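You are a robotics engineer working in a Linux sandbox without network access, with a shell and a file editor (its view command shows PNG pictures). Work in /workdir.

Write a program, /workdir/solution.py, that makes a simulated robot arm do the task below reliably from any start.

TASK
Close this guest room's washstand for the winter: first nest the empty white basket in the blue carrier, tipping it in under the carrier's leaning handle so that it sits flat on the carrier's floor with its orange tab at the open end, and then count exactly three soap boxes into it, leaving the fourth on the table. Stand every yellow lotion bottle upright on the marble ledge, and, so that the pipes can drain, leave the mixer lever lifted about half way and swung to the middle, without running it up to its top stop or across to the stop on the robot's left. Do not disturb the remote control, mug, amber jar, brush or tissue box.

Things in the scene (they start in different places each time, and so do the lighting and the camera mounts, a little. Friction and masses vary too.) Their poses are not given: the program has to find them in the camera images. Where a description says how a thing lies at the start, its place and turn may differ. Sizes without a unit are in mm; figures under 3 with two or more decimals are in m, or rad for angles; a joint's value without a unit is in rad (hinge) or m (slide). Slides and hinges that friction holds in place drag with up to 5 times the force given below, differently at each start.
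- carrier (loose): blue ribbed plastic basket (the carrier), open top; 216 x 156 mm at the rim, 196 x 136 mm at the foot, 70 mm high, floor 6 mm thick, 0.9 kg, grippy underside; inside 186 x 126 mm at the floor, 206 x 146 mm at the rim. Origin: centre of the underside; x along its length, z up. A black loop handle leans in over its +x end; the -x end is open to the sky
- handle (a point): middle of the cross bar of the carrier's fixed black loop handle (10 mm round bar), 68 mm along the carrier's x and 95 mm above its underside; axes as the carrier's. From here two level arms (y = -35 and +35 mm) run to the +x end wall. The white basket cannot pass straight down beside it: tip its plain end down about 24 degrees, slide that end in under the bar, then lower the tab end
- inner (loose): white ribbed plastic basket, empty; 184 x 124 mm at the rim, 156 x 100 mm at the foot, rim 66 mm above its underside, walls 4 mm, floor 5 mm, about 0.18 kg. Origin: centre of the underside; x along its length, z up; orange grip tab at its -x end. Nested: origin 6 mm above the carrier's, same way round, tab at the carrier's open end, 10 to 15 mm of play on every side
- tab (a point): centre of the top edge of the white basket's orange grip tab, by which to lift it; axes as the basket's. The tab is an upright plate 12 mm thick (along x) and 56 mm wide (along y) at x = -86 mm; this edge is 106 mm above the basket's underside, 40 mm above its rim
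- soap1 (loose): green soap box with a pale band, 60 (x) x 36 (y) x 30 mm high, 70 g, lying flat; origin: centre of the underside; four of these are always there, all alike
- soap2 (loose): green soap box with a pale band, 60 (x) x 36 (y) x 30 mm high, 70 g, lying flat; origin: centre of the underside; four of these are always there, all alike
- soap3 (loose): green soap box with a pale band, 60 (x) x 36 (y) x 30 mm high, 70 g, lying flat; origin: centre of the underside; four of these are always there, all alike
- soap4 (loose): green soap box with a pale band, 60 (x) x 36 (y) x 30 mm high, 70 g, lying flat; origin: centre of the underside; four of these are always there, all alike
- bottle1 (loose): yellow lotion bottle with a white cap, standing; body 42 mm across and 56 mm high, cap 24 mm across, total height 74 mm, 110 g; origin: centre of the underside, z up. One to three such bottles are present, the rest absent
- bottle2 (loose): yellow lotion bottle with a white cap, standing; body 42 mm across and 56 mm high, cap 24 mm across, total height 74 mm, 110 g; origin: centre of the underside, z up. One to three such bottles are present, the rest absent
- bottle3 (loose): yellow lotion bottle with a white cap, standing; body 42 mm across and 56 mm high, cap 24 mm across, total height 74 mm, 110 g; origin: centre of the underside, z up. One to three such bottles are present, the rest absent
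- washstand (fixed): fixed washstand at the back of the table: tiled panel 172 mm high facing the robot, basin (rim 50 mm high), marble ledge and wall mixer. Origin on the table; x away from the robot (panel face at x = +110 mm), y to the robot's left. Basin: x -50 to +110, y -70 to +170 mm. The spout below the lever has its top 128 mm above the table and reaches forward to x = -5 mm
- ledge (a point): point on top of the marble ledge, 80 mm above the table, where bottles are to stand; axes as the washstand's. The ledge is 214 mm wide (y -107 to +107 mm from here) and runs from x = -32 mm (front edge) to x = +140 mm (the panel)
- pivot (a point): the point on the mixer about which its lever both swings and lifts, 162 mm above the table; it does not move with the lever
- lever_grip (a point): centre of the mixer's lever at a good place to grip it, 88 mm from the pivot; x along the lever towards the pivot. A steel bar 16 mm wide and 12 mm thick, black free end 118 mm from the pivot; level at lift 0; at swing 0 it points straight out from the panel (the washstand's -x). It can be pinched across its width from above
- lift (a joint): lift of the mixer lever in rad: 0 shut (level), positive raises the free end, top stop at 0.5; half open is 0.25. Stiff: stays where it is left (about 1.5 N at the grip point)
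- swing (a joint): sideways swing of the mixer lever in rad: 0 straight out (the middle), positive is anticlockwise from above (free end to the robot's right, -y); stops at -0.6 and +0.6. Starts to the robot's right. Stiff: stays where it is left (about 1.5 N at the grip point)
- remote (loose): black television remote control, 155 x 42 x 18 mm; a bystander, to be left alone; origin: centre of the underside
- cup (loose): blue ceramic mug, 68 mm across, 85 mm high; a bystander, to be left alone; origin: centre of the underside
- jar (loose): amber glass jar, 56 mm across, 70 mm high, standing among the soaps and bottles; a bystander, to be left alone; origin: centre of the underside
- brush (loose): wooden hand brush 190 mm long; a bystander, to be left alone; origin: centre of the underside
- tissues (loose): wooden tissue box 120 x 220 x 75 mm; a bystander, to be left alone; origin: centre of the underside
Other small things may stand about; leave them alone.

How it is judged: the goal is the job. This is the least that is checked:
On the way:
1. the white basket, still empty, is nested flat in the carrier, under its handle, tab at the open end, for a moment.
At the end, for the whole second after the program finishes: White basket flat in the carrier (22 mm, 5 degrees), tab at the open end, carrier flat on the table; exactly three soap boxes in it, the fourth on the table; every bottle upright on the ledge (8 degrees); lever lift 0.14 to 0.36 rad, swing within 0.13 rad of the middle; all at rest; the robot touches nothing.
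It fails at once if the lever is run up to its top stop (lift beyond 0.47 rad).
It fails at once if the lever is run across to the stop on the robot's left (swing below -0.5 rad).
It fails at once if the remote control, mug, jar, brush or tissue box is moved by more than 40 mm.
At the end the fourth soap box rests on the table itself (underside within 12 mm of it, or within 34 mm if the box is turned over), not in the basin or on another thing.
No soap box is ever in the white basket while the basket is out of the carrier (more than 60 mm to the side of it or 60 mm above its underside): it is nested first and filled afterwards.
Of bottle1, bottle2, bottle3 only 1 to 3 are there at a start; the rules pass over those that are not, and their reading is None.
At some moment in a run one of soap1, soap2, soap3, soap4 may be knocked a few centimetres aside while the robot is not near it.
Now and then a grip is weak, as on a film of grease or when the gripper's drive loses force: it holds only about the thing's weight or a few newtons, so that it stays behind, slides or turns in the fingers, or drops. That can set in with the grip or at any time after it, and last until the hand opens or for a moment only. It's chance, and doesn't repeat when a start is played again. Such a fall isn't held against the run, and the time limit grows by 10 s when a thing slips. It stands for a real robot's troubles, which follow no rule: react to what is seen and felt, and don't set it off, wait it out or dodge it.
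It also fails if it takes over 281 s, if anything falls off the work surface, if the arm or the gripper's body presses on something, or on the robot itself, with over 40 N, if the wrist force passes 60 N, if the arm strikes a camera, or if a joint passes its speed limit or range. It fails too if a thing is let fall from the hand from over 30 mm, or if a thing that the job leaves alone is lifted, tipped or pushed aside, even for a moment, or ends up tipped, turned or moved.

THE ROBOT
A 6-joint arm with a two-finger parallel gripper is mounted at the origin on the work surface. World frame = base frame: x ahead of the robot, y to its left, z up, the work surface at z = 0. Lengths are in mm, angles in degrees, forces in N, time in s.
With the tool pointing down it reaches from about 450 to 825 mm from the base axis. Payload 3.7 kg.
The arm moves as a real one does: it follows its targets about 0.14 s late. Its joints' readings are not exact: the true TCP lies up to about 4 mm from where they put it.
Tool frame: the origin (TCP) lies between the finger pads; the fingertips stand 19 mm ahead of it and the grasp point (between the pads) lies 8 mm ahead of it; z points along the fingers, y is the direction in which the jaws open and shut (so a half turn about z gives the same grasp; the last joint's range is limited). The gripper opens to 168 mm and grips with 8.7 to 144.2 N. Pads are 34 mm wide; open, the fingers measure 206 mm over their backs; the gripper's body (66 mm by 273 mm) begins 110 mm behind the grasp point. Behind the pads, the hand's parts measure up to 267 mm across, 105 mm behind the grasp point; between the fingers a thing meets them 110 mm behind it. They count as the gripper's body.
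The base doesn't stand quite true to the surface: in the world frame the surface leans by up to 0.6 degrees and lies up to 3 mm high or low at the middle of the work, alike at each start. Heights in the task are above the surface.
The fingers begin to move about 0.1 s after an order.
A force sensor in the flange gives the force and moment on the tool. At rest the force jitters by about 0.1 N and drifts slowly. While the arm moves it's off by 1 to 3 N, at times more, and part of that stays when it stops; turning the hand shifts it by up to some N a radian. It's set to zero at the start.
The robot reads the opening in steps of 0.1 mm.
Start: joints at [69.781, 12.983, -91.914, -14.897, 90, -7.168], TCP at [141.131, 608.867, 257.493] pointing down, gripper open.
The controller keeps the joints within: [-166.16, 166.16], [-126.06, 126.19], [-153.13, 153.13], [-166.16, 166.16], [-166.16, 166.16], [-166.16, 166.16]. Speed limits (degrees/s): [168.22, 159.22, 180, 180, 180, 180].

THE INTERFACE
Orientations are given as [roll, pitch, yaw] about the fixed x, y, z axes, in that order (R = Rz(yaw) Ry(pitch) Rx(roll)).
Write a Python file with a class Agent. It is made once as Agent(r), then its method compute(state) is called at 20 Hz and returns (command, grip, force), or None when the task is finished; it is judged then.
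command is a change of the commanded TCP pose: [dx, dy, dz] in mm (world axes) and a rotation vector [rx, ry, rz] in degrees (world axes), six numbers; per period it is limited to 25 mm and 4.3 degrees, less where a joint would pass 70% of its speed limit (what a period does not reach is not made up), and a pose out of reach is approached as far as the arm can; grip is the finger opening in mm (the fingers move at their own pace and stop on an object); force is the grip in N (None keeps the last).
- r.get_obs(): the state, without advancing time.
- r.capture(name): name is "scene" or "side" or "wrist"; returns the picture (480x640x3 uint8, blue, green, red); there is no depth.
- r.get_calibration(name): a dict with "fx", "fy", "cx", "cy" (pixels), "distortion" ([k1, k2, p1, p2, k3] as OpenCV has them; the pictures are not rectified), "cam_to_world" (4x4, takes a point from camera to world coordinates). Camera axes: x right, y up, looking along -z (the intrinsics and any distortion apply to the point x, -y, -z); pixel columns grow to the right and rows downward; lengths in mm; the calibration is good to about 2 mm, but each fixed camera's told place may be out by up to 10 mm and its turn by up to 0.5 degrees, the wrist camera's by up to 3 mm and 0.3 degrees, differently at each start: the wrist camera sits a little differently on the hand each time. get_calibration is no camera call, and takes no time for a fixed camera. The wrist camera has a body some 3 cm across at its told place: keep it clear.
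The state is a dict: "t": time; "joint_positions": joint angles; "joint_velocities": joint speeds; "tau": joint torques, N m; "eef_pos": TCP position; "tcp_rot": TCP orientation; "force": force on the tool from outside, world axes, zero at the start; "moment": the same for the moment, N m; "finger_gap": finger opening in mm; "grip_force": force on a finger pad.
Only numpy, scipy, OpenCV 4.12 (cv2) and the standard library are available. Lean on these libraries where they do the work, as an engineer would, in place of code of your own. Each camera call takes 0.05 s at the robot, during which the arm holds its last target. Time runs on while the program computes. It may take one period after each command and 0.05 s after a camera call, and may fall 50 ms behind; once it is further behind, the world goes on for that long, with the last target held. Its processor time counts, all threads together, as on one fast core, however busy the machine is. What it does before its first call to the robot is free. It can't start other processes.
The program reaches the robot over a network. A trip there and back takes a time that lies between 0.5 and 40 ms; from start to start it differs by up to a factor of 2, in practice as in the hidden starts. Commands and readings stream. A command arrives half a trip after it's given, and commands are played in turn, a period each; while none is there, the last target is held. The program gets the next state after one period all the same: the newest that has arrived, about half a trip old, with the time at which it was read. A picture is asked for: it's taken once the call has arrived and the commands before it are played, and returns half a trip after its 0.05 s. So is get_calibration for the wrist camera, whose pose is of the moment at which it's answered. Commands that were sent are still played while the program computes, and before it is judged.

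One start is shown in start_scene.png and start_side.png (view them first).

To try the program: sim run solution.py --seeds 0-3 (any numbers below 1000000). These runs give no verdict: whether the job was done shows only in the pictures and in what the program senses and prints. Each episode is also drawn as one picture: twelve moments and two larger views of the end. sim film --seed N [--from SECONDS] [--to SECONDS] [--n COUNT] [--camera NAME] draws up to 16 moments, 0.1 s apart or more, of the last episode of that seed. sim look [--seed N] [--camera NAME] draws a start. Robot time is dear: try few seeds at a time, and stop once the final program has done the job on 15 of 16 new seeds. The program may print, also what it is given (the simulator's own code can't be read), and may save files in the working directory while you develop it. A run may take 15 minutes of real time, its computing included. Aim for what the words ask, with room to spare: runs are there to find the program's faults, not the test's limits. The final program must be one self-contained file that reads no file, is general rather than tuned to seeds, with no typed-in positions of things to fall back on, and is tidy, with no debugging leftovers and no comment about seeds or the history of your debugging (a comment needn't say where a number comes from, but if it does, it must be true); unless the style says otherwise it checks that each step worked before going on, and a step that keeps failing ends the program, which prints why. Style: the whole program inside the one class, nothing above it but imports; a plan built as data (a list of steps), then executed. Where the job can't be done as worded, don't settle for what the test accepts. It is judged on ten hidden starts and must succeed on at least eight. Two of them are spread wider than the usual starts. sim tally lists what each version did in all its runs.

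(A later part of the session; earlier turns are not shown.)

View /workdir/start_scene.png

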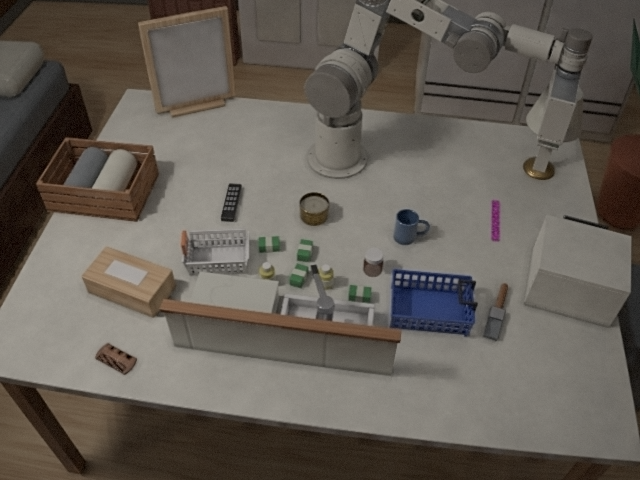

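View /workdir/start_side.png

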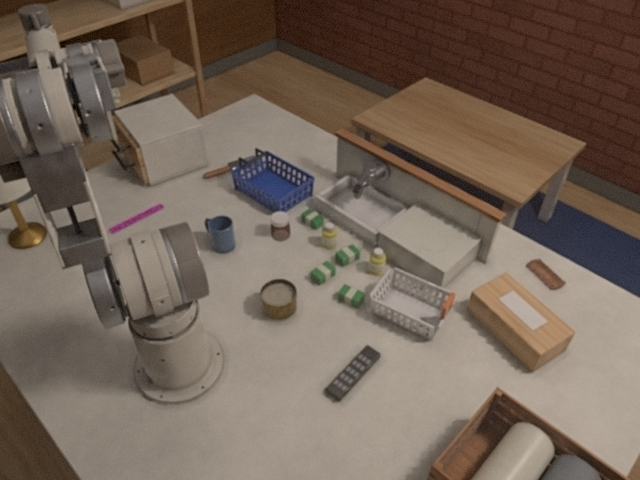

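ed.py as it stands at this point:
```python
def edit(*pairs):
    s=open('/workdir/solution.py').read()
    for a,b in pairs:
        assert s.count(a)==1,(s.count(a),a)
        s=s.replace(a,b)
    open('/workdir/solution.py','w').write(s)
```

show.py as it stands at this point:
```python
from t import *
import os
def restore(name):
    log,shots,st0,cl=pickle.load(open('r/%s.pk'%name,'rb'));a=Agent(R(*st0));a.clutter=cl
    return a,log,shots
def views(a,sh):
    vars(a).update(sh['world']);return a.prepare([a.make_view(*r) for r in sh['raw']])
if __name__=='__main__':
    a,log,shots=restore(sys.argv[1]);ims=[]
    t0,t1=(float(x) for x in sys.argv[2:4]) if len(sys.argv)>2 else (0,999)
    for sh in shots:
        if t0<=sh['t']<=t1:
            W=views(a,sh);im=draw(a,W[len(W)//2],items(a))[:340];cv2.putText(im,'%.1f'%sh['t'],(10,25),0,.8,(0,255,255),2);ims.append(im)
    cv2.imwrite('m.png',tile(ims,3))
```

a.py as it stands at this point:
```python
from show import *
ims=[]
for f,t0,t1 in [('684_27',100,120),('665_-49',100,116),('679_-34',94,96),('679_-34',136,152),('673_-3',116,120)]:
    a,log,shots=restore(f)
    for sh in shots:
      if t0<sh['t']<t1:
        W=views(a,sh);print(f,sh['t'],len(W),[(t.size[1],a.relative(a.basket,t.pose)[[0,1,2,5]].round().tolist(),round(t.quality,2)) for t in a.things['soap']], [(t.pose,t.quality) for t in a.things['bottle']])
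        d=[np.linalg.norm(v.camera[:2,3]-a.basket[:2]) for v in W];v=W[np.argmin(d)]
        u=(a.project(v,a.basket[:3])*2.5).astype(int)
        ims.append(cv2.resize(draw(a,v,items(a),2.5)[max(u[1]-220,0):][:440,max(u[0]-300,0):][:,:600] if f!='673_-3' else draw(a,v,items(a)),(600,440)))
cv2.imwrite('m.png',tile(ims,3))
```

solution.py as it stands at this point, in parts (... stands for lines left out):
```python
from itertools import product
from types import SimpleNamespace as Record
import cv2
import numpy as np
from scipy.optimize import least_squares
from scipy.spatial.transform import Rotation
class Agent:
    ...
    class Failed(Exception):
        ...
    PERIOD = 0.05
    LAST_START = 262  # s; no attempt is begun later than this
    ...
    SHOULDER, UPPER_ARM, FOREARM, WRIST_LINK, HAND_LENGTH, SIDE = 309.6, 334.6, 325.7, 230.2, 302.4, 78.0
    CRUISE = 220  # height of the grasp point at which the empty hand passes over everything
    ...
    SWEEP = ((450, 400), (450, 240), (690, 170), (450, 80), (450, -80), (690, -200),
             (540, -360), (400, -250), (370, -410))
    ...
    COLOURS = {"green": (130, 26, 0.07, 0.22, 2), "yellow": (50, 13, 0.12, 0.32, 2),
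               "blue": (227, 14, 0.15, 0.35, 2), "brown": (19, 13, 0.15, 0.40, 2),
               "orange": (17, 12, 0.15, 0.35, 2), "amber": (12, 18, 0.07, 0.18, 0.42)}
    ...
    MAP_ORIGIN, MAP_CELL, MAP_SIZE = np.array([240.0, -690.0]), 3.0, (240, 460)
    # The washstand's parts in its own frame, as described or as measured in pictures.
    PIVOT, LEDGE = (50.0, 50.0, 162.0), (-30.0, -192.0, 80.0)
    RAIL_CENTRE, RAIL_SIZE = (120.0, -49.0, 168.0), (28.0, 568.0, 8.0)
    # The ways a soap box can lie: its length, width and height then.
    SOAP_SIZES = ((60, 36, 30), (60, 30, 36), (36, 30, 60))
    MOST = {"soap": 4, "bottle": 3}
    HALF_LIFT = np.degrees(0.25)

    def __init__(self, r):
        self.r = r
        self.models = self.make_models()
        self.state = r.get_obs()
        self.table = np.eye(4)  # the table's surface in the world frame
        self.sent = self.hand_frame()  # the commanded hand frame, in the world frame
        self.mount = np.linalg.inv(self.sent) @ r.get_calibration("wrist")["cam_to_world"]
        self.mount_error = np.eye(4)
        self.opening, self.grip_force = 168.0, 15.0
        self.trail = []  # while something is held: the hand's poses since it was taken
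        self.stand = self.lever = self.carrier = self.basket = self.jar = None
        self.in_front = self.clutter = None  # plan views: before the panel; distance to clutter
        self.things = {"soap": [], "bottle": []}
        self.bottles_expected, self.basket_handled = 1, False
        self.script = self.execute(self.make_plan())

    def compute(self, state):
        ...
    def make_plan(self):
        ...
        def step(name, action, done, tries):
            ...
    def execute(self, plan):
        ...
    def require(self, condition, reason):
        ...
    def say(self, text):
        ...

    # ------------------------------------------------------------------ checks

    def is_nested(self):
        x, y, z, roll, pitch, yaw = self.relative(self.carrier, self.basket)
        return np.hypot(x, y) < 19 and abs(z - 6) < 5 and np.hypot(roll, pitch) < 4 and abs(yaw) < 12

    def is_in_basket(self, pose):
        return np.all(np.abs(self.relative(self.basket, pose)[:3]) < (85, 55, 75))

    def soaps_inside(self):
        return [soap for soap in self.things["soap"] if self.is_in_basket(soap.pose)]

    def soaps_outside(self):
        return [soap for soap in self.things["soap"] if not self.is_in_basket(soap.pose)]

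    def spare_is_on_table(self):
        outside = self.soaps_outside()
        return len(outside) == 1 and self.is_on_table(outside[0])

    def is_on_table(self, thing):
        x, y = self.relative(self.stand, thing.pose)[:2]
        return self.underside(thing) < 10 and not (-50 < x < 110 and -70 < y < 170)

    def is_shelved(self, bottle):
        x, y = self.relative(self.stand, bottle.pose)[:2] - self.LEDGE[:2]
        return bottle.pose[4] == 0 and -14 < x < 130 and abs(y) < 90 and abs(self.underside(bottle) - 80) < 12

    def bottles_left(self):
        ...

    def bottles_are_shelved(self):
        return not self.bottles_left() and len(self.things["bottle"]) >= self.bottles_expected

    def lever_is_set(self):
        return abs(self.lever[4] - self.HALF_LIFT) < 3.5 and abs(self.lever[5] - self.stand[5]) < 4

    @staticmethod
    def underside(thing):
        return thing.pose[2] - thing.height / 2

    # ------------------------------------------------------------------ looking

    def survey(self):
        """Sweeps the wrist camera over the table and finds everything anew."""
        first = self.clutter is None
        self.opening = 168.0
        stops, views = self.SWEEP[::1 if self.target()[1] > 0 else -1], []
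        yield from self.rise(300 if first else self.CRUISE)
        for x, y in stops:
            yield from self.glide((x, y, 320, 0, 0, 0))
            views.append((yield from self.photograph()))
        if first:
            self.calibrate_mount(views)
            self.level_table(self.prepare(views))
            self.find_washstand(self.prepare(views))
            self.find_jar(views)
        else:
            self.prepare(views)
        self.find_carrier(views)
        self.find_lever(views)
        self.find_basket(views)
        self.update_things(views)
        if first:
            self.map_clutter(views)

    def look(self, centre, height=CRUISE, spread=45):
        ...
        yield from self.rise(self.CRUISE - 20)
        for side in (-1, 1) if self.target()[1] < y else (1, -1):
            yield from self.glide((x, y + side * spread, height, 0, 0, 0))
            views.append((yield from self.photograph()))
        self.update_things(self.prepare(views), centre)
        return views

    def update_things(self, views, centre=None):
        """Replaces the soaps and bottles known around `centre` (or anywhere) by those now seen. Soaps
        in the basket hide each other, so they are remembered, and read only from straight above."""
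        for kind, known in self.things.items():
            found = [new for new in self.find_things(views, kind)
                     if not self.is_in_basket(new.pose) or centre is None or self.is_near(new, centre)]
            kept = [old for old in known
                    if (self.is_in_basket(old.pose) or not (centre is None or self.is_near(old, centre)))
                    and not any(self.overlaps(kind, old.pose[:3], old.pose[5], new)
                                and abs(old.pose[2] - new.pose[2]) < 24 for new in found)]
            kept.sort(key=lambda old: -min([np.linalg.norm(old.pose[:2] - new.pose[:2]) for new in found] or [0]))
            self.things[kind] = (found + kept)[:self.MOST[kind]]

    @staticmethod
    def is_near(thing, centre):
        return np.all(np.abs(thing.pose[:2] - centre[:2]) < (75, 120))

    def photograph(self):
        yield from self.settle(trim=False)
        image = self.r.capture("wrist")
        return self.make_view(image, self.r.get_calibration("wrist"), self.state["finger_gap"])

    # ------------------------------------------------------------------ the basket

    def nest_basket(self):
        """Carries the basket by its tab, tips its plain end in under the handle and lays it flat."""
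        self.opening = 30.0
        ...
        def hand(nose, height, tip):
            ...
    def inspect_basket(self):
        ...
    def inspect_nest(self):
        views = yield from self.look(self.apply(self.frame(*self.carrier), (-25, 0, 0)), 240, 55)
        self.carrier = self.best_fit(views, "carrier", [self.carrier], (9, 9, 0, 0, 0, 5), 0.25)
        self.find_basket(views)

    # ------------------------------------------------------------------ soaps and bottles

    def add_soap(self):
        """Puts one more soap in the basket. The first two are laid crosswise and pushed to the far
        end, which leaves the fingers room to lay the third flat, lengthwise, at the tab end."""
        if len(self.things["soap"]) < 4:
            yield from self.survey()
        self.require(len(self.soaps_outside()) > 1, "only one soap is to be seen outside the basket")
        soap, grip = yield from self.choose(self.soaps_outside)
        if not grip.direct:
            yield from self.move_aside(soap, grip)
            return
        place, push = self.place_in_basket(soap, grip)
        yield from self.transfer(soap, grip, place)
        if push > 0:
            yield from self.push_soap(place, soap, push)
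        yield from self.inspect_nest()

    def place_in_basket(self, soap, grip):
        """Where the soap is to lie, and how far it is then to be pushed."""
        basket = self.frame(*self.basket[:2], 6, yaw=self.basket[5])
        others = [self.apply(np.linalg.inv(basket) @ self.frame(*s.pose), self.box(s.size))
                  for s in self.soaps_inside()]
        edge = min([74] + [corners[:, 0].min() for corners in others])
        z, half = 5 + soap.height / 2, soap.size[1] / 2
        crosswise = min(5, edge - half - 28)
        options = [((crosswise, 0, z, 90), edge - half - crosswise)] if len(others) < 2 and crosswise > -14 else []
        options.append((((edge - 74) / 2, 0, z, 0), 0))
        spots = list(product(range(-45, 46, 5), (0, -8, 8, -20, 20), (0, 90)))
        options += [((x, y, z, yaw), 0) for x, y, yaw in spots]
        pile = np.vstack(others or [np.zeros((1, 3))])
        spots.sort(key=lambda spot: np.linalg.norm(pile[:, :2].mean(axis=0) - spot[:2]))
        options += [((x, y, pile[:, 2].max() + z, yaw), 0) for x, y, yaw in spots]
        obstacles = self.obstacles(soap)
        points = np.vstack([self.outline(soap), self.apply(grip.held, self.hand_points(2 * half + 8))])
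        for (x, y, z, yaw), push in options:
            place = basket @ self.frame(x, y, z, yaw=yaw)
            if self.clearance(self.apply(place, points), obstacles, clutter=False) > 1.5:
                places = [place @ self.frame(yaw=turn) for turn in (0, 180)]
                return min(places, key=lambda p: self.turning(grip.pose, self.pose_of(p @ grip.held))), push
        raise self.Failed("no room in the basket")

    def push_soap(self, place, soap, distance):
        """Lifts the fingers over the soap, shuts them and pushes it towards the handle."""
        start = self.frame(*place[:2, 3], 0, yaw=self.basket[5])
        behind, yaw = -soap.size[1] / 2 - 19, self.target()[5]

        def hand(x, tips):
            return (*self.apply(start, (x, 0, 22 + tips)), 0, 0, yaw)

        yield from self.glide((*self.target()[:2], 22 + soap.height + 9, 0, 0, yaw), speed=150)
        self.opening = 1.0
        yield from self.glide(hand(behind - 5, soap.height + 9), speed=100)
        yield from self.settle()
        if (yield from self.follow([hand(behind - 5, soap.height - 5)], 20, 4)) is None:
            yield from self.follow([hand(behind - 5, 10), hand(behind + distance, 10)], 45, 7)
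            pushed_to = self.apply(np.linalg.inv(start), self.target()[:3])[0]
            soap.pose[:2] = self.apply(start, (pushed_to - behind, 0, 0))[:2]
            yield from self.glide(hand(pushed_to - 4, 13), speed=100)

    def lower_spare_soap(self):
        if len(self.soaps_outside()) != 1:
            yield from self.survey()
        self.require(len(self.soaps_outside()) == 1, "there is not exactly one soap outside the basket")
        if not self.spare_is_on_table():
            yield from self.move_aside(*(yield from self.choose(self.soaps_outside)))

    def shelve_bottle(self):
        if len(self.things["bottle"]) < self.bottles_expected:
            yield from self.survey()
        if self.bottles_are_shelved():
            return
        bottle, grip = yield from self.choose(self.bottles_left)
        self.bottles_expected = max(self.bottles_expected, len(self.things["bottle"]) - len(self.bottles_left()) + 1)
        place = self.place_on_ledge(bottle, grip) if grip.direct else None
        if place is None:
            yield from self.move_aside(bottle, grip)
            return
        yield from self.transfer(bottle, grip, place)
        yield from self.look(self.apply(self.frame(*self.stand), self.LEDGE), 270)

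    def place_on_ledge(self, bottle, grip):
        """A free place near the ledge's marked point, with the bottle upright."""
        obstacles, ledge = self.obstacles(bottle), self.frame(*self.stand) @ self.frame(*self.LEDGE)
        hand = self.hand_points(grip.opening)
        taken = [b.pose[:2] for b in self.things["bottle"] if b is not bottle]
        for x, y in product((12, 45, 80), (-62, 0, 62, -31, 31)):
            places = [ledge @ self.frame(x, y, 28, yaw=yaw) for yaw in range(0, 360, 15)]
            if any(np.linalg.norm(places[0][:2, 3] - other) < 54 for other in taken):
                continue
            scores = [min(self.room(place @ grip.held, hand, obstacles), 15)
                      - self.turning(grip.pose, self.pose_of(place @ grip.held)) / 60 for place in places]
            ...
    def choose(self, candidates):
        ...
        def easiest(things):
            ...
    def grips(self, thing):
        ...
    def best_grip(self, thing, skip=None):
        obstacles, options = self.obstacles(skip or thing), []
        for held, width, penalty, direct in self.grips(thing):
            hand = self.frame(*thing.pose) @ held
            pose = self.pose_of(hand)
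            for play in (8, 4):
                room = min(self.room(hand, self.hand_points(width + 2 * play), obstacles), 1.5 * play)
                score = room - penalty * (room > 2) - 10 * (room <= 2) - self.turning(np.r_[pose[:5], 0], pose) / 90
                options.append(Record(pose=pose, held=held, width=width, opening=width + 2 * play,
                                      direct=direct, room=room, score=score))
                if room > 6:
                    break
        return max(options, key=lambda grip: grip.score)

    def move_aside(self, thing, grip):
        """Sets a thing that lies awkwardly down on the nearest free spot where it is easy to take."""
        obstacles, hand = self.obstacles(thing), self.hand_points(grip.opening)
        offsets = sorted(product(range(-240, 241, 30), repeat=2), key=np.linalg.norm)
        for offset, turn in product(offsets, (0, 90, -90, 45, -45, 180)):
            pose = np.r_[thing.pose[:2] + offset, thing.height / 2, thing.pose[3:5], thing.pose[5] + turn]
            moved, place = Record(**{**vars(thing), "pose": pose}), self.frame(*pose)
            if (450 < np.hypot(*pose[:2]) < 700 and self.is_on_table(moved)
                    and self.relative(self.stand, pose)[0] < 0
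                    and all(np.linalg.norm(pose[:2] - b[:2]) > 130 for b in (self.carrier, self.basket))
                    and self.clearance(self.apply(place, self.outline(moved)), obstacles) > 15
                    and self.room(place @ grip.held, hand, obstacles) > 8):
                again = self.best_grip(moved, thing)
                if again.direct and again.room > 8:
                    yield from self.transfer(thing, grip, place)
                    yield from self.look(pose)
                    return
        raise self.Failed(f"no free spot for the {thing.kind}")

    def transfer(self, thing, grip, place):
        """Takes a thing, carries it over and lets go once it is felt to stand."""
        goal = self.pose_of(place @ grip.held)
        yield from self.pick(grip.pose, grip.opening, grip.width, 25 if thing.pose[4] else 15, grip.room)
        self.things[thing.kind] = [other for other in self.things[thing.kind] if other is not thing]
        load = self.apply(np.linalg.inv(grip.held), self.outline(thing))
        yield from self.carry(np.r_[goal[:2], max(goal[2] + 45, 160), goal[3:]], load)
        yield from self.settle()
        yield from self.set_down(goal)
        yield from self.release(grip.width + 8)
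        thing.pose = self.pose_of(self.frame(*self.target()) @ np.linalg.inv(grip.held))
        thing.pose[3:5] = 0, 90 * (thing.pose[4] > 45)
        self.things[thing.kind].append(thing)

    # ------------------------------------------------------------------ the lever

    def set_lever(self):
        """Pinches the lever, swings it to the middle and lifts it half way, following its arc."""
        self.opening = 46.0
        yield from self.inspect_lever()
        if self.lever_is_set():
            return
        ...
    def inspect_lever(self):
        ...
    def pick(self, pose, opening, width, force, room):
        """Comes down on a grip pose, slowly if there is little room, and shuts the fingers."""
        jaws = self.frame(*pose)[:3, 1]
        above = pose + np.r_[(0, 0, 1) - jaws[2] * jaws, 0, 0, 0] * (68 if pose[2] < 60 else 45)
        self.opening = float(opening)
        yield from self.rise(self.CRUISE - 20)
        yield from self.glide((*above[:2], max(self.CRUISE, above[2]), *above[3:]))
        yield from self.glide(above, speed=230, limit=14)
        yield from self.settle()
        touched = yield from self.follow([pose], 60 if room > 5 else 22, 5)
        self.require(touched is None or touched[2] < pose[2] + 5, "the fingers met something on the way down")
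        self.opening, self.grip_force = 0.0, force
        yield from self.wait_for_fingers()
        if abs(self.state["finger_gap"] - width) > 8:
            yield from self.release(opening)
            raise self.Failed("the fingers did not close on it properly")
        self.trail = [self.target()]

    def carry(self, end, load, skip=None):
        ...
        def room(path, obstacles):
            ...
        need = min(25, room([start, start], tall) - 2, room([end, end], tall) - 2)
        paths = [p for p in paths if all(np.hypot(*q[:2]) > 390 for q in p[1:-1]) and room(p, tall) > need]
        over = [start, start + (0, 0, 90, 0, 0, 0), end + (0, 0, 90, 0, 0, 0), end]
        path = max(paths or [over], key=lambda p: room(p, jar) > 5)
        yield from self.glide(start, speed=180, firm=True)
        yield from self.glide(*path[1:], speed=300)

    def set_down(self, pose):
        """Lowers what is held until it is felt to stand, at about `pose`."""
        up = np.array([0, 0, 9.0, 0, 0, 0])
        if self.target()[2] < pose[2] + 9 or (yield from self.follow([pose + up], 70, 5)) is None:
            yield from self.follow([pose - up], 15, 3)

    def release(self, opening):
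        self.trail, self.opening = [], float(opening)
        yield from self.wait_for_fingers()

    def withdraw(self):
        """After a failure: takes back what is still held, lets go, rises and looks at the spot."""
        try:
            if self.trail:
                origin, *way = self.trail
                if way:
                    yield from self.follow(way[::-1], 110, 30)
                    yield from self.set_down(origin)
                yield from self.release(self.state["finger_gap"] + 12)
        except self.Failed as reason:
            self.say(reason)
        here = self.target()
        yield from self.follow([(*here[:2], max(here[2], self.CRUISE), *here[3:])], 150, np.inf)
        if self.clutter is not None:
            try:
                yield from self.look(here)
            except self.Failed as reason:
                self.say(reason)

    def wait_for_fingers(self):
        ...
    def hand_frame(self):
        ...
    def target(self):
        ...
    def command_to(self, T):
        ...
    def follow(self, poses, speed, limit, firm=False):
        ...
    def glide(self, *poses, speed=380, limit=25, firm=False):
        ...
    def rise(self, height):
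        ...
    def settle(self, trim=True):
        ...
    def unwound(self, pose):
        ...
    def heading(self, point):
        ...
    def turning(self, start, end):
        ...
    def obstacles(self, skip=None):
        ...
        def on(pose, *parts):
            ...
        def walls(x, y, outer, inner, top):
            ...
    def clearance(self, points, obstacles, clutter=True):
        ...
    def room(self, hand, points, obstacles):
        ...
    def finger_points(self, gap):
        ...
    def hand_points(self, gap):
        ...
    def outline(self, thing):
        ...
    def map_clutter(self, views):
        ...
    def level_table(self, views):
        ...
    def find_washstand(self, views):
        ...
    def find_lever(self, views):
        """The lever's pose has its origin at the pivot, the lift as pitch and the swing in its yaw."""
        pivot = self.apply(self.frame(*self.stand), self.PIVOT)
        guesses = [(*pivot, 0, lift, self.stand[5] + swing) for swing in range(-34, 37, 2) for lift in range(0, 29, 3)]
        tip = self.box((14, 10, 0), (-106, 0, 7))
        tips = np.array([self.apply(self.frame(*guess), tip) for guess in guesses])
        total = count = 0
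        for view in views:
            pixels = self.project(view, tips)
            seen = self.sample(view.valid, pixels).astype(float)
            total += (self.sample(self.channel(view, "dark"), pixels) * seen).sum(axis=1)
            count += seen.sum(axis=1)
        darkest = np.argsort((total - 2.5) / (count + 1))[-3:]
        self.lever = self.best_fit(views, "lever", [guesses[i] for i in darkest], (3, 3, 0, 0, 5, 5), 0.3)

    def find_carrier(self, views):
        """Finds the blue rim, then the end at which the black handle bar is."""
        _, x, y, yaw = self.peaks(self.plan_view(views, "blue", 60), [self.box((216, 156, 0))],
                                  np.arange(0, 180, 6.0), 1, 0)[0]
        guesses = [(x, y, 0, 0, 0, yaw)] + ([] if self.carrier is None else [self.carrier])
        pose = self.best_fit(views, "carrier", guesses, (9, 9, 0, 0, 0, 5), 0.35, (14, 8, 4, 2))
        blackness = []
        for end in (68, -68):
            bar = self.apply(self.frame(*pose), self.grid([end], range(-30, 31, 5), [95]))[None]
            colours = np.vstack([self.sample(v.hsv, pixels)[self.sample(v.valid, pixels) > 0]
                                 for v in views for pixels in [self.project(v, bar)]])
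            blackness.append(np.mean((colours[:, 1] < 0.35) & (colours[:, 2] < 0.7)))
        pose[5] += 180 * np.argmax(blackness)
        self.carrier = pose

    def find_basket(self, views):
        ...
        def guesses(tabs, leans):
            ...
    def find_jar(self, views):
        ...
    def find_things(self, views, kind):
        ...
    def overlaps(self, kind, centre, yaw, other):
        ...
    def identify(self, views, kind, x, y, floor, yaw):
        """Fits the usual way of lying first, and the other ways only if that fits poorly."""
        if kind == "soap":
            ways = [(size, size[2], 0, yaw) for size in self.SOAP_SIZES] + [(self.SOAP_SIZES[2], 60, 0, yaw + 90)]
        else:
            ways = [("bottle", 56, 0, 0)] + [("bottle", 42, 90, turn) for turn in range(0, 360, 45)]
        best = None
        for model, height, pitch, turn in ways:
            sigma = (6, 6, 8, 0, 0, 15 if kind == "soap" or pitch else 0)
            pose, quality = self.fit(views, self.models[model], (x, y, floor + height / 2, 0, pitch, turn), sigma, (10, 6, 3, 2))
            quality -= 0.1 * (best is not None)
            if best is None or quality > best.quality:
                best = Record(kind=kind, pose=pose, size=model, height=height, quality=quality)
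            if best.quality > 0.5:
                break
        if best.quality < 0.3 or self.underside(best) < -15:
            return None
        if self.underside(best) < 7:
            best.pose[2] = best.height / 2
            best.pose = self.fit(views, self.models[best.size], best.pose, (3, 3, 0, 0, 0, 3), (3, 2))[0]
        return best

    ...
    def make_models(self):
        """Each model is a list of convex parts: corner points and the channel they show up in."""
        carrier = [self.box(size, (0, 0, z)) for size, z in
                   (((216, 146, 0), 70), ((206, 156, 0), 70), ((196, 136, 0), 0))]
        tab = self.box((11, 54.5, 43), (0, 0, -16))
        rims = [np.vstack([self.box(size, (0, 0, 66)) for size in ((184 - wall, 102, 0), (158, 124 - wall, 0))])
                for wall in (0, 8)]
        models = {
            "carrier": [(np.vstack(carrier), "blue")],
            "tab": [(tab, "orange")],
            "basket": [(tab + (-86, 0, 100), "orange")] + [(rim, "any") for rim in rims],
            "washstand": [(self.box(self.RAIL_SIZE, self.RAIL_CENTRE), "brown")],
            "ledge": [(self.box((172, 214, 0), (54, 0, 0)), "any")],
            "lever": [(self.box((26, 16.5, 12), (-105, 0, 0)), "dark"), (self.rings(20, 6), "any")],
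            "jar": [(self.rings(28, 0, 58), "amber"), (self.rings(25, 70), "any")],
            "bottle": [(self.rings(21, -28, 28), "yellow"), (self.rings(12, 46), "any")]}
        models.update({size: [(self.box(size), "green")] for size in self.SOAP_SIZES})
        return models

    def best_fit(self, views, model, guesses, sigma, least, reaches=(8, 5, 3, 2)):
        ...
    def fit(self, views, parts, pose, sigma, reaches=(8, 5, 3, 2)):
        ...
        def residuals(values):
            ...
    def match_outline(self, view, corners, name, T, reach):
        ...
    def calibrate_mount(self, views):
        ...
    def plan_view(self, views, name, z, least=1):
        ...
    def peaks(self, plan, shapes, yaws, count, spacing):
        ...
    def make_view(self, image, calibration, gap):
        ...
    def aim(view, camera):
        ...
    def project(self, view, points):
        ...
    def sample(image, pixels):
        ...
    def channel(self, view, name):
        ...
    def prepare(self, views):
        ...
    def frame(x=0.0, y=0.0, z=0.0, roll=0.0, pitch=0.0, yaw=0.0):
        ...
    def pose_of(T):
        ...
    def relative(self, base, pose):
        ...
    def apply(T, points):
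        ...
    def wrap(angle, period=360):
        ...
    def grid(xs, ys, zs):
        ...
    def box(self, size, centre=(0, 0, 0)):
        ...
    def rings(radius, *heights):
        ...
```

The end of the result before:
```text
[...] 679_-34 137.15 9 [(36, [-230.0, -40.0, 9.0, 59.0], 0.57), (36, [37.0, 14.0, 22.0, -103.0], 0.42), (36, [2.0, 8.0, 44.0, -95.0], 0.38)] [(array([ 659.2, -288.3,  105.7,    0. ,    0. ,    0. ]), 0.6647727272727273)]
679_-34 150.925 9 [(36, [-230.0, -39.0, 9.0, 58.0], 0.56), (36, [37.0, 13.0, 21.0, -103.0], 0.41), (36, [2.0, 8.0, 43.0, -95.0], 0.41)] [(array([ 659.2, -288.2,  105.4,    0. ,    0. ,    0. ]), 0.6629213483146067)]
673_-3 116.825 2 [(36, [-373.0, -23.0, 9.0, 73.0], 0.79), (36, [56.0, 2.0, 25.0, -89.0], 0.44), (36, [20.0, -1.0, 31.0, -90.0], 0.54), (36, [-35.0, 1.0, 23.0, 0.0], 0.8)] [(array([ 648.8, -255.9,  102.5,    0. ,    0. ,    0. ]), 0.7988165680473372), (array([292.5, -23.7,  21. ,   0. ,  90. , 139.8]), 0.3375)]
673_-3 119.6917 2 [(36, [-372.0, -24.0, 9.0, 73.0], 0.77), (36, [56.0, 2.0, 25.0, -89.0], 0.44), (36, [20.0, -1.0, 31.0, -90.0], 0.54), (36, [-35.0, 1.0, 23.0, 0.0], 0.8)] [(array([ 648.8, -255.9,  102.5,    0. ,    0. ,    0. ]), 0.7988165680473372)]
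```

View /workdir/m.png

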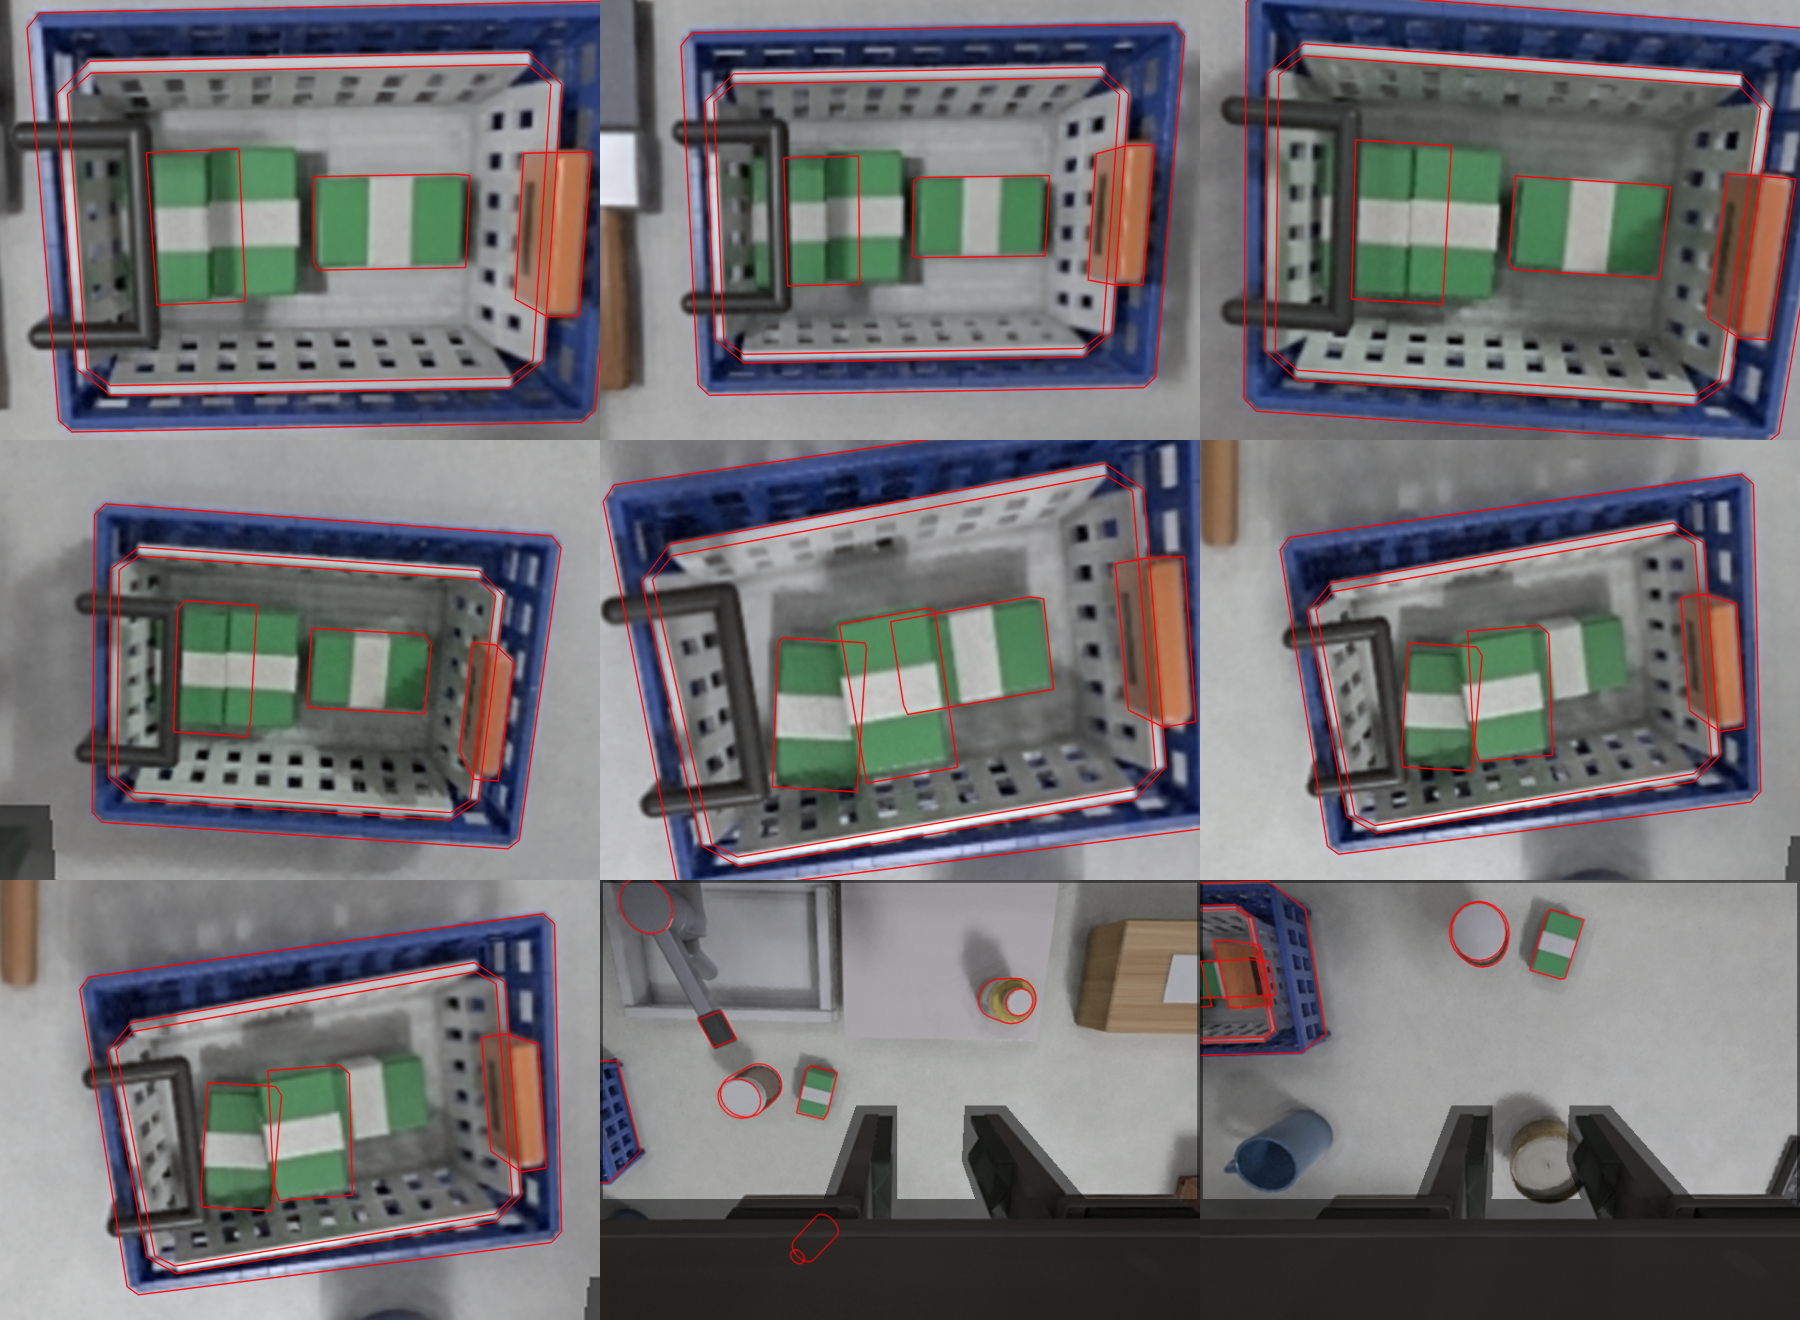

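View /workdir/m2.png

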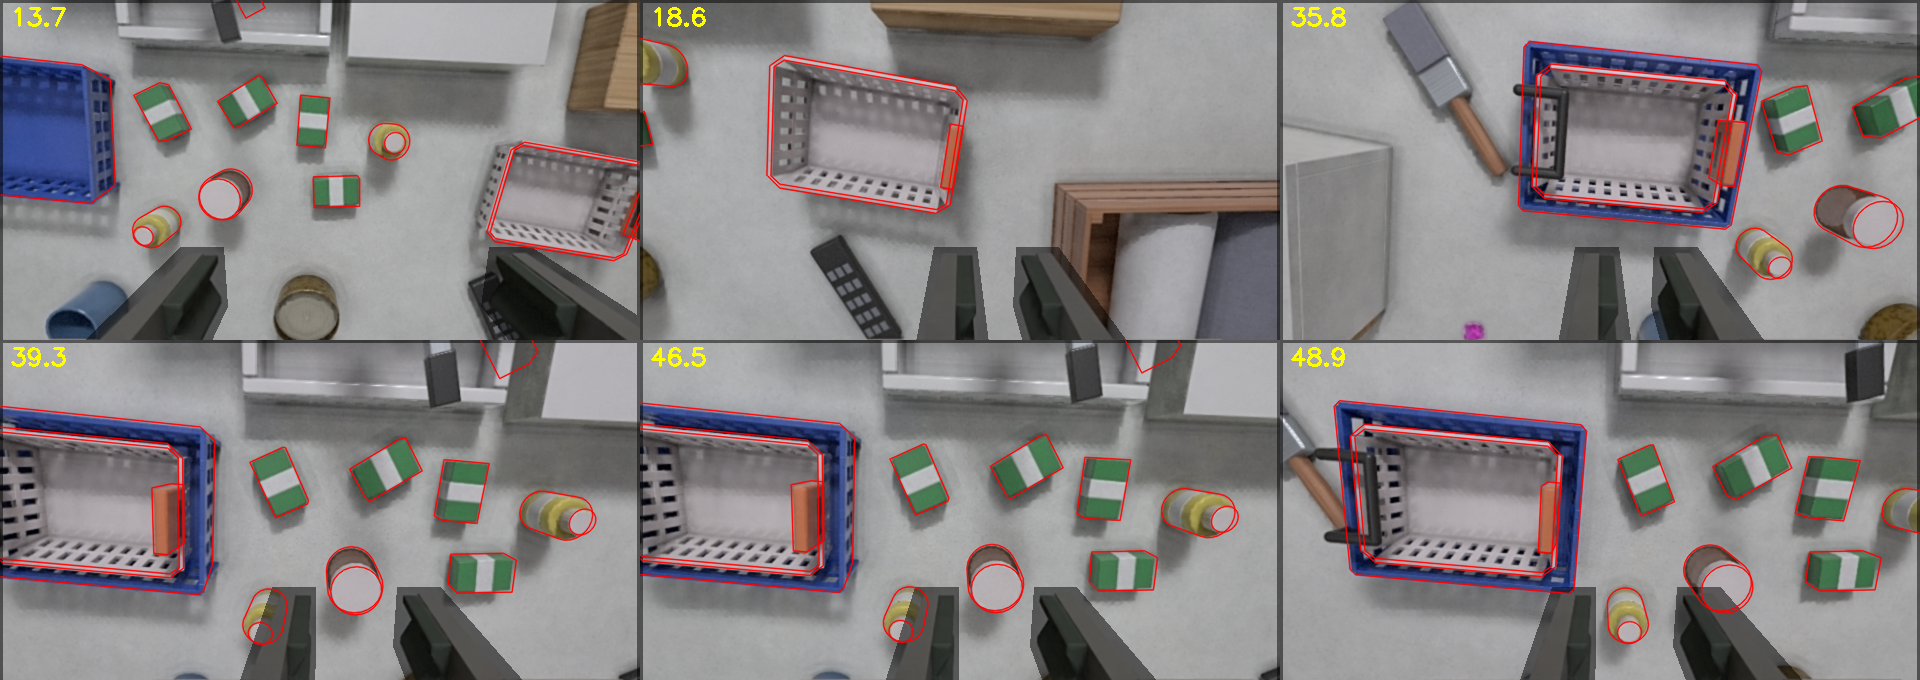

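```bash
cd /workdir; python3 - <<'E'
from ed import edit
s=open('solution.py').read()
def sec(a,b): return s[s.index(a):s.index(b)]
edit(
(sec("    def update_things","    @staticmethod\n    def is_near"),
'''    def update_things(self, views, centre=None):
        """Replaces the soaps and bottles known around `centre` (or anywhere) by those now seen. Soaps
        in the basket hide each other, so they are remembered, and read only from straight above."""
        def apart(one, other):
            return np.linalg.norm(one.pose[:2] - other.pose[:2])

        for kind, known in self.things.items():
            found = self.find_things(views, kind)
            remembered = [old for old in known if self.is_in_basket(old)]
            outside = [new for new in found if not self.is_in_basket(new)]
            unseen = [old for old in known
                      if centre is not None and not self.is_near(old, centre) and not self.is_in_basket(old)
                      and not any(self.overlaps(kind, old.pose[:3], old.pose[5], new) for new in outside)]
            unseen.sort(key=lambda old: -min([apart(old, new) for new in outside], default=0))
            outside += unseen[:max(0, self.MOST[kind] - len(remembered) - len(outside))]
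            inside = [new for new in found if self.is_in_basket(new) and self.underside(new) < 55
                      and (self.is_near(new, centre) if centre is not None else not remembered)]
            for new in inside:
                remembered = sorted(remembered, key=lambda old: apart(old, new))[1:]
            self.things[kind] = (outside + inside + remembered)[:self.MOST[kind]]

'''),
(sec("    def is_in_basket","    def spare_is_on"),
'''    def is_in_basket(self, thing):
        return np.all(np.abs(self.locate(self.basket, thing)[:2]) < (80, 52))

    def soaps_inside(self):
        return [soap for soap in self.things["soap"] if self.is_in_basket(soap)]

    def soaps_outside(self):
        return [soap for soap in self.things["soap"] if not self.is_in_basket(soap)]

'''),
("self.relative(self.stand, thing.pose)[:2]","self.locate(self.stand, thing)[:2]"),
("self.relative(self.stand, bottle.pose)[:2]","self.locate(self.stand, bottle)[:2]"),
("self.relative(self.stand, pose)[0] < 0","self.locate(self.stand, moved)[0] < 0"),
("    @staticmethod\n    def apply(","    def locate(self, base, thing):\n        return self.apply(np.linalg.inv(self.frame(*base)), thing.pose[:3])\n\n    @staticmethod\n    def apply("),
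(sec("        thing.pose = self.pose_of(self.frame(*self.target())","\n    # ------------------------------------------------------------------ the lever"),""),
("        yield from self.set_down(goal)\n","""        height = yield from self.set_down(goal, 36 if self.soaps_inside() and thing.kind == "soap" else 9)
        self.require(thing.kind == "bottle" or height < goal[2] + 14, "something is in the way where it should lie")
"""),
(sec("    def set_down","    def release("),
'''    def set_down(self, pose, slowly):
        """Lowers what is held until it is felt to stand, slowly from `slowly` above where it should.
        Returns the hand's height then."""
        up = np.array([0, 0, 1.0, 0, 0, 0])
        if self.target()[2] < pose[2] + slowly or (yield from self.follow([pose + slowly * up], 80, 5)) is None:
            yield from self.follow([pose - 9 * up], 18, 3)
        return self.target()[2]

'''),
("self.set_down(origin)","self.set_down(origin, 9)"),
(sec("    def add_soap","    def lower_spare"),
'''    def add_soap(self):
        """Puts one more soap in the basket. The first two are laid crosswise and pushed to the far
        end, which leaves the fingers room to lay the third flat, lengthwise, at the tab end."""
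        if self.nest_in_doubt:
            before = len(self.soaps_inside())
            yield from self.inspect_nest()
            if (yield from self.pack_soaps()):
                yield from self.inspect_nest()
            if len(self.soaps_inside()) > before:
                return
        if len(self.things["soap"]) < 4:
            yield from self.survey()
        self.require(len(self.soaps_outside()) > 1, "only one soap is to be seen outside the basket")
        soap, grip = yield from self.choose(self.soaps_outside)
        if not grip.direct:
            yield from self.move_aside(soap, grip)
            return
        place = self.place_in_basket(soap, grip)
        yield from self.transfer(soap, grip, place)
        soap.pose = self.pose_of(place)
        self.things["soap"].append(soap)
        yield from self.pack_soaps()
        yield from self.inspect_nest()

    def soap_corners(self):
        """The corners of each soap in the basket, in the basket's frame."""
        to_basket = np.linalg.inv(self.frame(*self.basket))
        return [self.apply(to_basket @ self.frame(*soap.pose), self.box(soap.size)) for soap in self.soaps_inside()]

    def place_in_basket(self, soap, grip):
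        """Where the soap is to lie: in its turn, else anywhere on the floor, else on the others."""
        basket, others = self.frame(*self.basket), self.soap_corners()
        edge = min([self.FLOOR_END] + [corners[:, 0].min() for corners in others])
        z, half = 5 + soap.height / 2, soap.size[1] / 2
        crosswise = min(5, edge - half - 28)
        options = [(crosswise, 0, z, 90)] if len(others) < 2 and crosswise > -14 else []
        options.append(((edge - self.FLOOR_END) / 2, 0, z, 0))
        spots = list(product(range(-45, 46, 5), (0, -8, 8, -20, 20), (0, 90)))
        options += [(x, y, z, yaw) for x, y, yaw in spots]
        for corners in sorted(others, key=lambda c: c[:, 2].max()):
            middle = corners.mean(axis=0)
            options += [(x, y, z + (30 if middle[2] < 35 else 60), yaw) for x, y, yaw in
                        sorted(spots, key=lambda s: np.linalg.norm(middle[:2] - s[:2]))[:12]]
        obstacles = self.obstacles(soap)
        obstacles[-len(self.things["soap"] + self.things["bottle"]):, 6] -= 8
        points = np.vstack([self.outline(soap), self.apply(grip.held, self.hand_points(2 * half + 8))])
        for x, y, z, yaw in options:
            place = basket @ self.frame(x, y, z, yaw=yaw)
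            if self.clearance(self.apply(place, points), obstacles, clutter=False) > 1.5:
                places = [place @ self.frame(yaw=turn) for turn in (0, 180)]
                return min(places, key=lambda p: self.turning(grip.pose, self.pose_of(p @ grip.held)))
        raise self.Failed("no room in the basket")

    def pack_soaps(self):
        """While more are to come, pushes the soaps in the basket towards the handle with the shut
        fingers. Returns whether it did."""
        others, soaps = self.soap_corners(), self.soaps_inside()
        if len(soaps) not in (1, 2):
            return False
        last = np.argmin([corners[:, 0].min() for corners in others])
        edge, top = others[last][:, 0].min(), soaps[last].height + 5
        goal = self.FLOOR_END - sum(s.size[int(np.ptp(c[:, 0]) < np.ptp(c[:, 1]))] for s, c in zip(soaps, others))
        if edge < -30 or edge > goal - 8:
            return False
        basket, y = self.frame(*self.basket), np.clip(others[last][:, 1].mean(), -18, 18)
        yaw = self.target()[5] + self.wrap(self.basket[5] - 90 - self.target()[5], 180)

        def hand(front, tips):
            return (*self.apply(basket, (front - 19, y, tips + 11)), 0, 0, yaw)

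        clear = hand(edge - 5, top + 9)
        yield from self.rise(clear[2])
        self.opening = 1.0
        if self.target()[2] > 100:
            yield from self.glide((*clear[:2], self.target()[2], *clear[3:]))
        yield from self.glide(clear, speed=120, limit=10)
        yield from self.settle()
        if (yield from self.follow([hand(edge - 5, top - 5)], 20, 4)) is None:
            yield from self.follow([hand(edge - 5, 15), hand(goal, 15)], 45, 7)
            front = self.relative(self.basket, self.target())[0] + 19
            soaps[last].pose[:3] += basket[:3, 0] * max(0, front - edge)
            yield from self.glide(hand(front - 4, 18), speed=100)
        return True

'''),
("        obstacles[-len(self.things[\"soap\"] + self.things[\"bottle\"]):, 6] -= 8\n",""),
("z + (30 if middle[2] < 35 else 60), yaw)","z + corners[:, 2].max() - 3, yaw)"),
("    HALF_LIFT =","    FLOOR_END = 74.0  # half the length of the basket's floor, inside\n    HALF_LIFT ="),
("        self.bottles_expected, self.basket_handled = 1, False","        self.bottles_expected, self.basket_handled, self.nest_in_doubt = 1, False, False\n        self.blocked = []  # grip poses on the way to which the hand met something"),
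("0.25)\n        self.find_basket(views)\n","0.25)\n        self.find_basket(views)\n        self.nest_in_doubt = False\n"),
("        self.require(thing.kind == \"bottle\" or height < goal[2] + 14, \"something is in the way where it should lie\")\n",
 "        if thing.kind == \"soap\" and height > goal[2] + 14:\n            self.nest_in_doubt = True\n            raise self.Failed(\"something is in the way where it should lie\")\n"),
("        self.require(touched is None or touched[2] < pose[2] + 5, \"the fingers met something on the way down\")\n",
 "        if touched is not None and touched[2] > pose[2] + 5:\n            self.blocked.append(pose)\n            raise self.Failed(\"the hand met something on the way down\")\n"),
("            for play in (8, 4):\n","            penalty += 12 * sum(np.linalg.norm(pose[:2] - bad[:2]) < 20 and abs(self.wrap(pose[5] - bad[5], 180)) < 35\n                                for bad in self.blocked)\n            for play in (8, 4):\n"),
("        if best.quality < 0.3 or self.underside(best) < -15:","        if best.quality < 0.3 or self.underside(best) < -15 or np.hypot(*best.pose[:2]) < 345:"),
(sec("        tip = self.box((14, 10, 0)","    def find_carrier"),
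'''        tip = self.box((14, 10, 0), (-105, 0, 6))
        around = np.vstack([self.grid((-112, -98), (-17, 17), [0]), self.grid([-126], (-5, 5), [0])])
        points = np.array([self.apply(self.frame(*guess), np.vstack([tip, around])) for guess in guesses])
        contrast = count = 0
        for view in views:
            pixels = self.project(view, points)
            seen = self.sample(view.valid, pixels).min(axis=1).astype(float)
            dark = self.sample(self.channel(view, "dark"), pixels)
            contrast += seen * (dark[:, :len(tip)].min(axis=1) - np.median(dark[:, len(tip):], axis=1))
            count += seen
        likeliest = [guesses[i] for i in np.argsort(contrast / (count + 1))[-4:]]
        pose = self.best_fit(views, "lever tip", likeliest, (2, 2, 0, 0, 5, 5), 0.35)
        self.lever = self.best_fit(views, "lever", [pose], (3, 3, 0, 0, 5, 5), 0.3)

'''),
('''            "lever": [(self.box((26, 16.5, 12), (-105, 0, 0)), "dark"), (self.rings(20, 6), "any")],''','''            "lever tip": [lever_tip],
            "lever": [lever_tip, (self.rings(20, 6), "any")],'''),
("        models = {\n",'        lever_tip = self.box((26, 16.5, 12), (-105, 0, 0)), "dark"\n        models = {\n'),
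)
E
cat > a.py <<'E'
from show import *
import glob
of=Agent.fit
def fit(s,V,parts,*A,**K):
    r=of(s,V,parts,*A,**K);s.qs.append(round(r[1],2))
    return r
Agent.fit=fit;Agent.qs=[]
for f in sorted(glob.glob('r/*.pk')):
    a,log,shots=restore(f[2:-3]);print(f)
    for sh in shots:
        c=sh['raw'][0][1]['cam_to_world']
        if len(sh['raw'])>2 or (abs(c[2,3]-479)<12 and c[1,3]>sh['world']['stand'][1]-90):
            W=views(a,sh);a.qs=[];t=time.time()
            try:a.find_lever(W);print('   ',round(sh['t']),len(W),a.relative(a.stand,a.lever),a.qs,round(time.time()-t,2))
            except a.Failed as e:print(sh['t'],e,a.qs)
E
python3 a.py
```

```text
r/655_77.pk
    12 8 [ 51.2  50.6 162.   -0.    0.2  13.9] [0.58, 0.58, 0.58, 0.58, 0.63] 0.1
    178 2 [ 51.   51.6 162.    0.    0.6  15.3] [0.69, 0.68, 0.68, 0.72, 0.84] 0.05
    187 2 [ 50.4  51.9 162.    0.   16.6   0.3] [0.68, 0.7, 0.68, 0.68, 0.73] 0.06
    199 8 [ 50.4  50.1 162.   -0.   16.3  -1.6] [0.56, 0.56, 0.55, 0.55, 0.59] 0.1
r/663_92.pk
    12 8 [ 50.7  50.4 162.    0.   -0.1  20.5] [0.69, 0.69, 0.69, 0.69, 0.73] 0.09
    150 2 [ 50.6  50.8 162.    0.    0.5  21.6] [0.81, 0.82, 0.84, 0.79, 0.86] 0.05
    160 2 [ 49.8  51.1 162.   -0.   14.7   0.1] [0.81, 0.81, 0.81, 0.81, 0.84] 0.06
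    172 8 [ 50.   50.5 162.    0.   14.1  -1.2] [0.7, 0.69, 0.7, 0.69, 0.71] 0.1
r/665_-49.pk
    14 9 [ 51.1  50.2 162.   -0.    0.3  16.3] [0.67, 0.67, 0.67, 0.7, 0.66] 0.1
    115 9 [ 51.3  50.8 162.   -0.   -0.6  16.8] [0.66, 0.66, 0.66, 0.66, 0.7] 0.1
    132 9 [ 51.3  50.7 162.    0.    0.   16.6] [0.66, 0.66, 0.66, 0.66, 0.7] 0.1
    149 9 [ 51.3  50.8 162.    0.   -0.5  16.8] [0.66, 0.66, 0.66, 0.66, 0.7] 0.09
r/669_-2.pk
    14 9 [ 51.2  50.5 162.    0.   -1.3  14.1] [0.66, 0.66, 0.71, 0.66, 0.65] 0.09
r/669_-9.pk
    12 8 [ 49.4  51.1 162.    0.    0.1  15.2] [0.66, 0.68, 0.67, 0.66, 0.77] 0.1
    58 8 [ 49.6  51.2 162.    0.    0.1  15.2] [0.66, 0.65, 0.65, 0.65, 0.75] 0.1
    137 8 [ 49.6  50.9 162.   -0.    0.   15.1] [0.68, 0.69, 0.68, 0.7, 0.75] 0.09
    174 2 [ 49.8  51.1 162.   -0.    0.2  16.1] [0.9, 0.89, 0.89, 0.89, 0.87] 0.05
    183 2 [ 49.2  51.3 162.   -0.   14.    0.3] [0.75, 0.7, 0.75, 0.75, 0.67] 0.06
    195 8 [ 49.3  51.  162.    0.   13.6  -0.7] [0.64, 0.64, 0.63, 0.64, 0.66] 0.09
r/669_11.pk
    12 8 [ 51.3  51.5 162.   -0.    0.4  21.8] [0.63, 0.63, 0.62, 0.62, 0.6] 0.09
    119 2 [ 50.3  51.5 162.    0.    0.6  23.4] [0.82, 0.85, 0.82, 0.82, 0.84] 0.06
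    128 2 [ 49.8  51.8 162.   -0.   16.8   0.5] [0.71, 0.71, 0.72, 0.75, 0.74] 0.07
    140 8 [ 50.8  51.  162.   -0.   16.5  -1. ] [0.56, 0.55, 0.54, 0.54, 0.54] 0.09
r/672_-4.pk
    12 8 [ 49.6  51.8 162.    0.   -0.6  22.6] [0.7, 0.68, 0.68, 0.7, 0.77] 0.1
r/673_-3.pk
    14 9 [ 49.   51.6 162.    0.   38.1  26.1] [0.58, 0.6, 0.32, 0.35, 0.53] 0.09
    125 2 [ 49.4  50.9 162.    0.   -0.2  23.5] [0.92, 0.9, 0.92, 0.92, 0.82] 0.05
    135 2 [ 48.7  51.  162.    0.   14.2   0.3] [0.64, 0.64, 0.69, 0.59, 0.74] 0.06
    149 9 [ 48.9  51.1 162.    0.   13.6  -0.9] [0.61, 0.65, 0.61, 0.66, 0.62] 0.1
r/679_-34.pk
    14 9 [ 47.9  50.9 162.    0.   15.4  -1.2] [0.36, 0.23, 0.24, 0.23, 0.5] 0.1
    115 2 [ 49.3  50.6 162.    0.   -0.5  21. ] [0.93, 0.9, 0.9, 0.9, 0.85] 0.05
    124 2 [ 48.9  50.5 162.    0.   13.7   0.2] [0.81, 0.81, 0.81, 0.81, 0.76] 0.06
    137 9 [ 49.7  49.9 162.    0.   12.9  -1.2] [0.95, 0.95, 0.95, 0.95, 0.77] 0.09
    151 9 [ 49.7  49.9 162.    0.   12.8  -1.2] [0.43, 0.96, 0.21, 0.95, 0.76] 0.1
    168 9 [ 49.7  49.9 162.   -0.   12.9  -1.2] [0.95, 0.95, 0.95, 0.95, 0.77] 0.09
r/684_27.pk
    14 9 [ 50.   51.3 162.    0.   -0.7  22.6] [0.64, 0.67, 0.71, 0.62, 0.65] 0.09
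    117 9 [ 49.8  51.3 162.    0.   -0.9  22.5] [0.72, 0.73, 0.69, 0.56, 0.68] 0.09
    135 9 [ 49.9  51.2 162.    0.   -0.7  22.5] [0.74, 0.75, 0.69, 0.71, 0.69] 0.1
```

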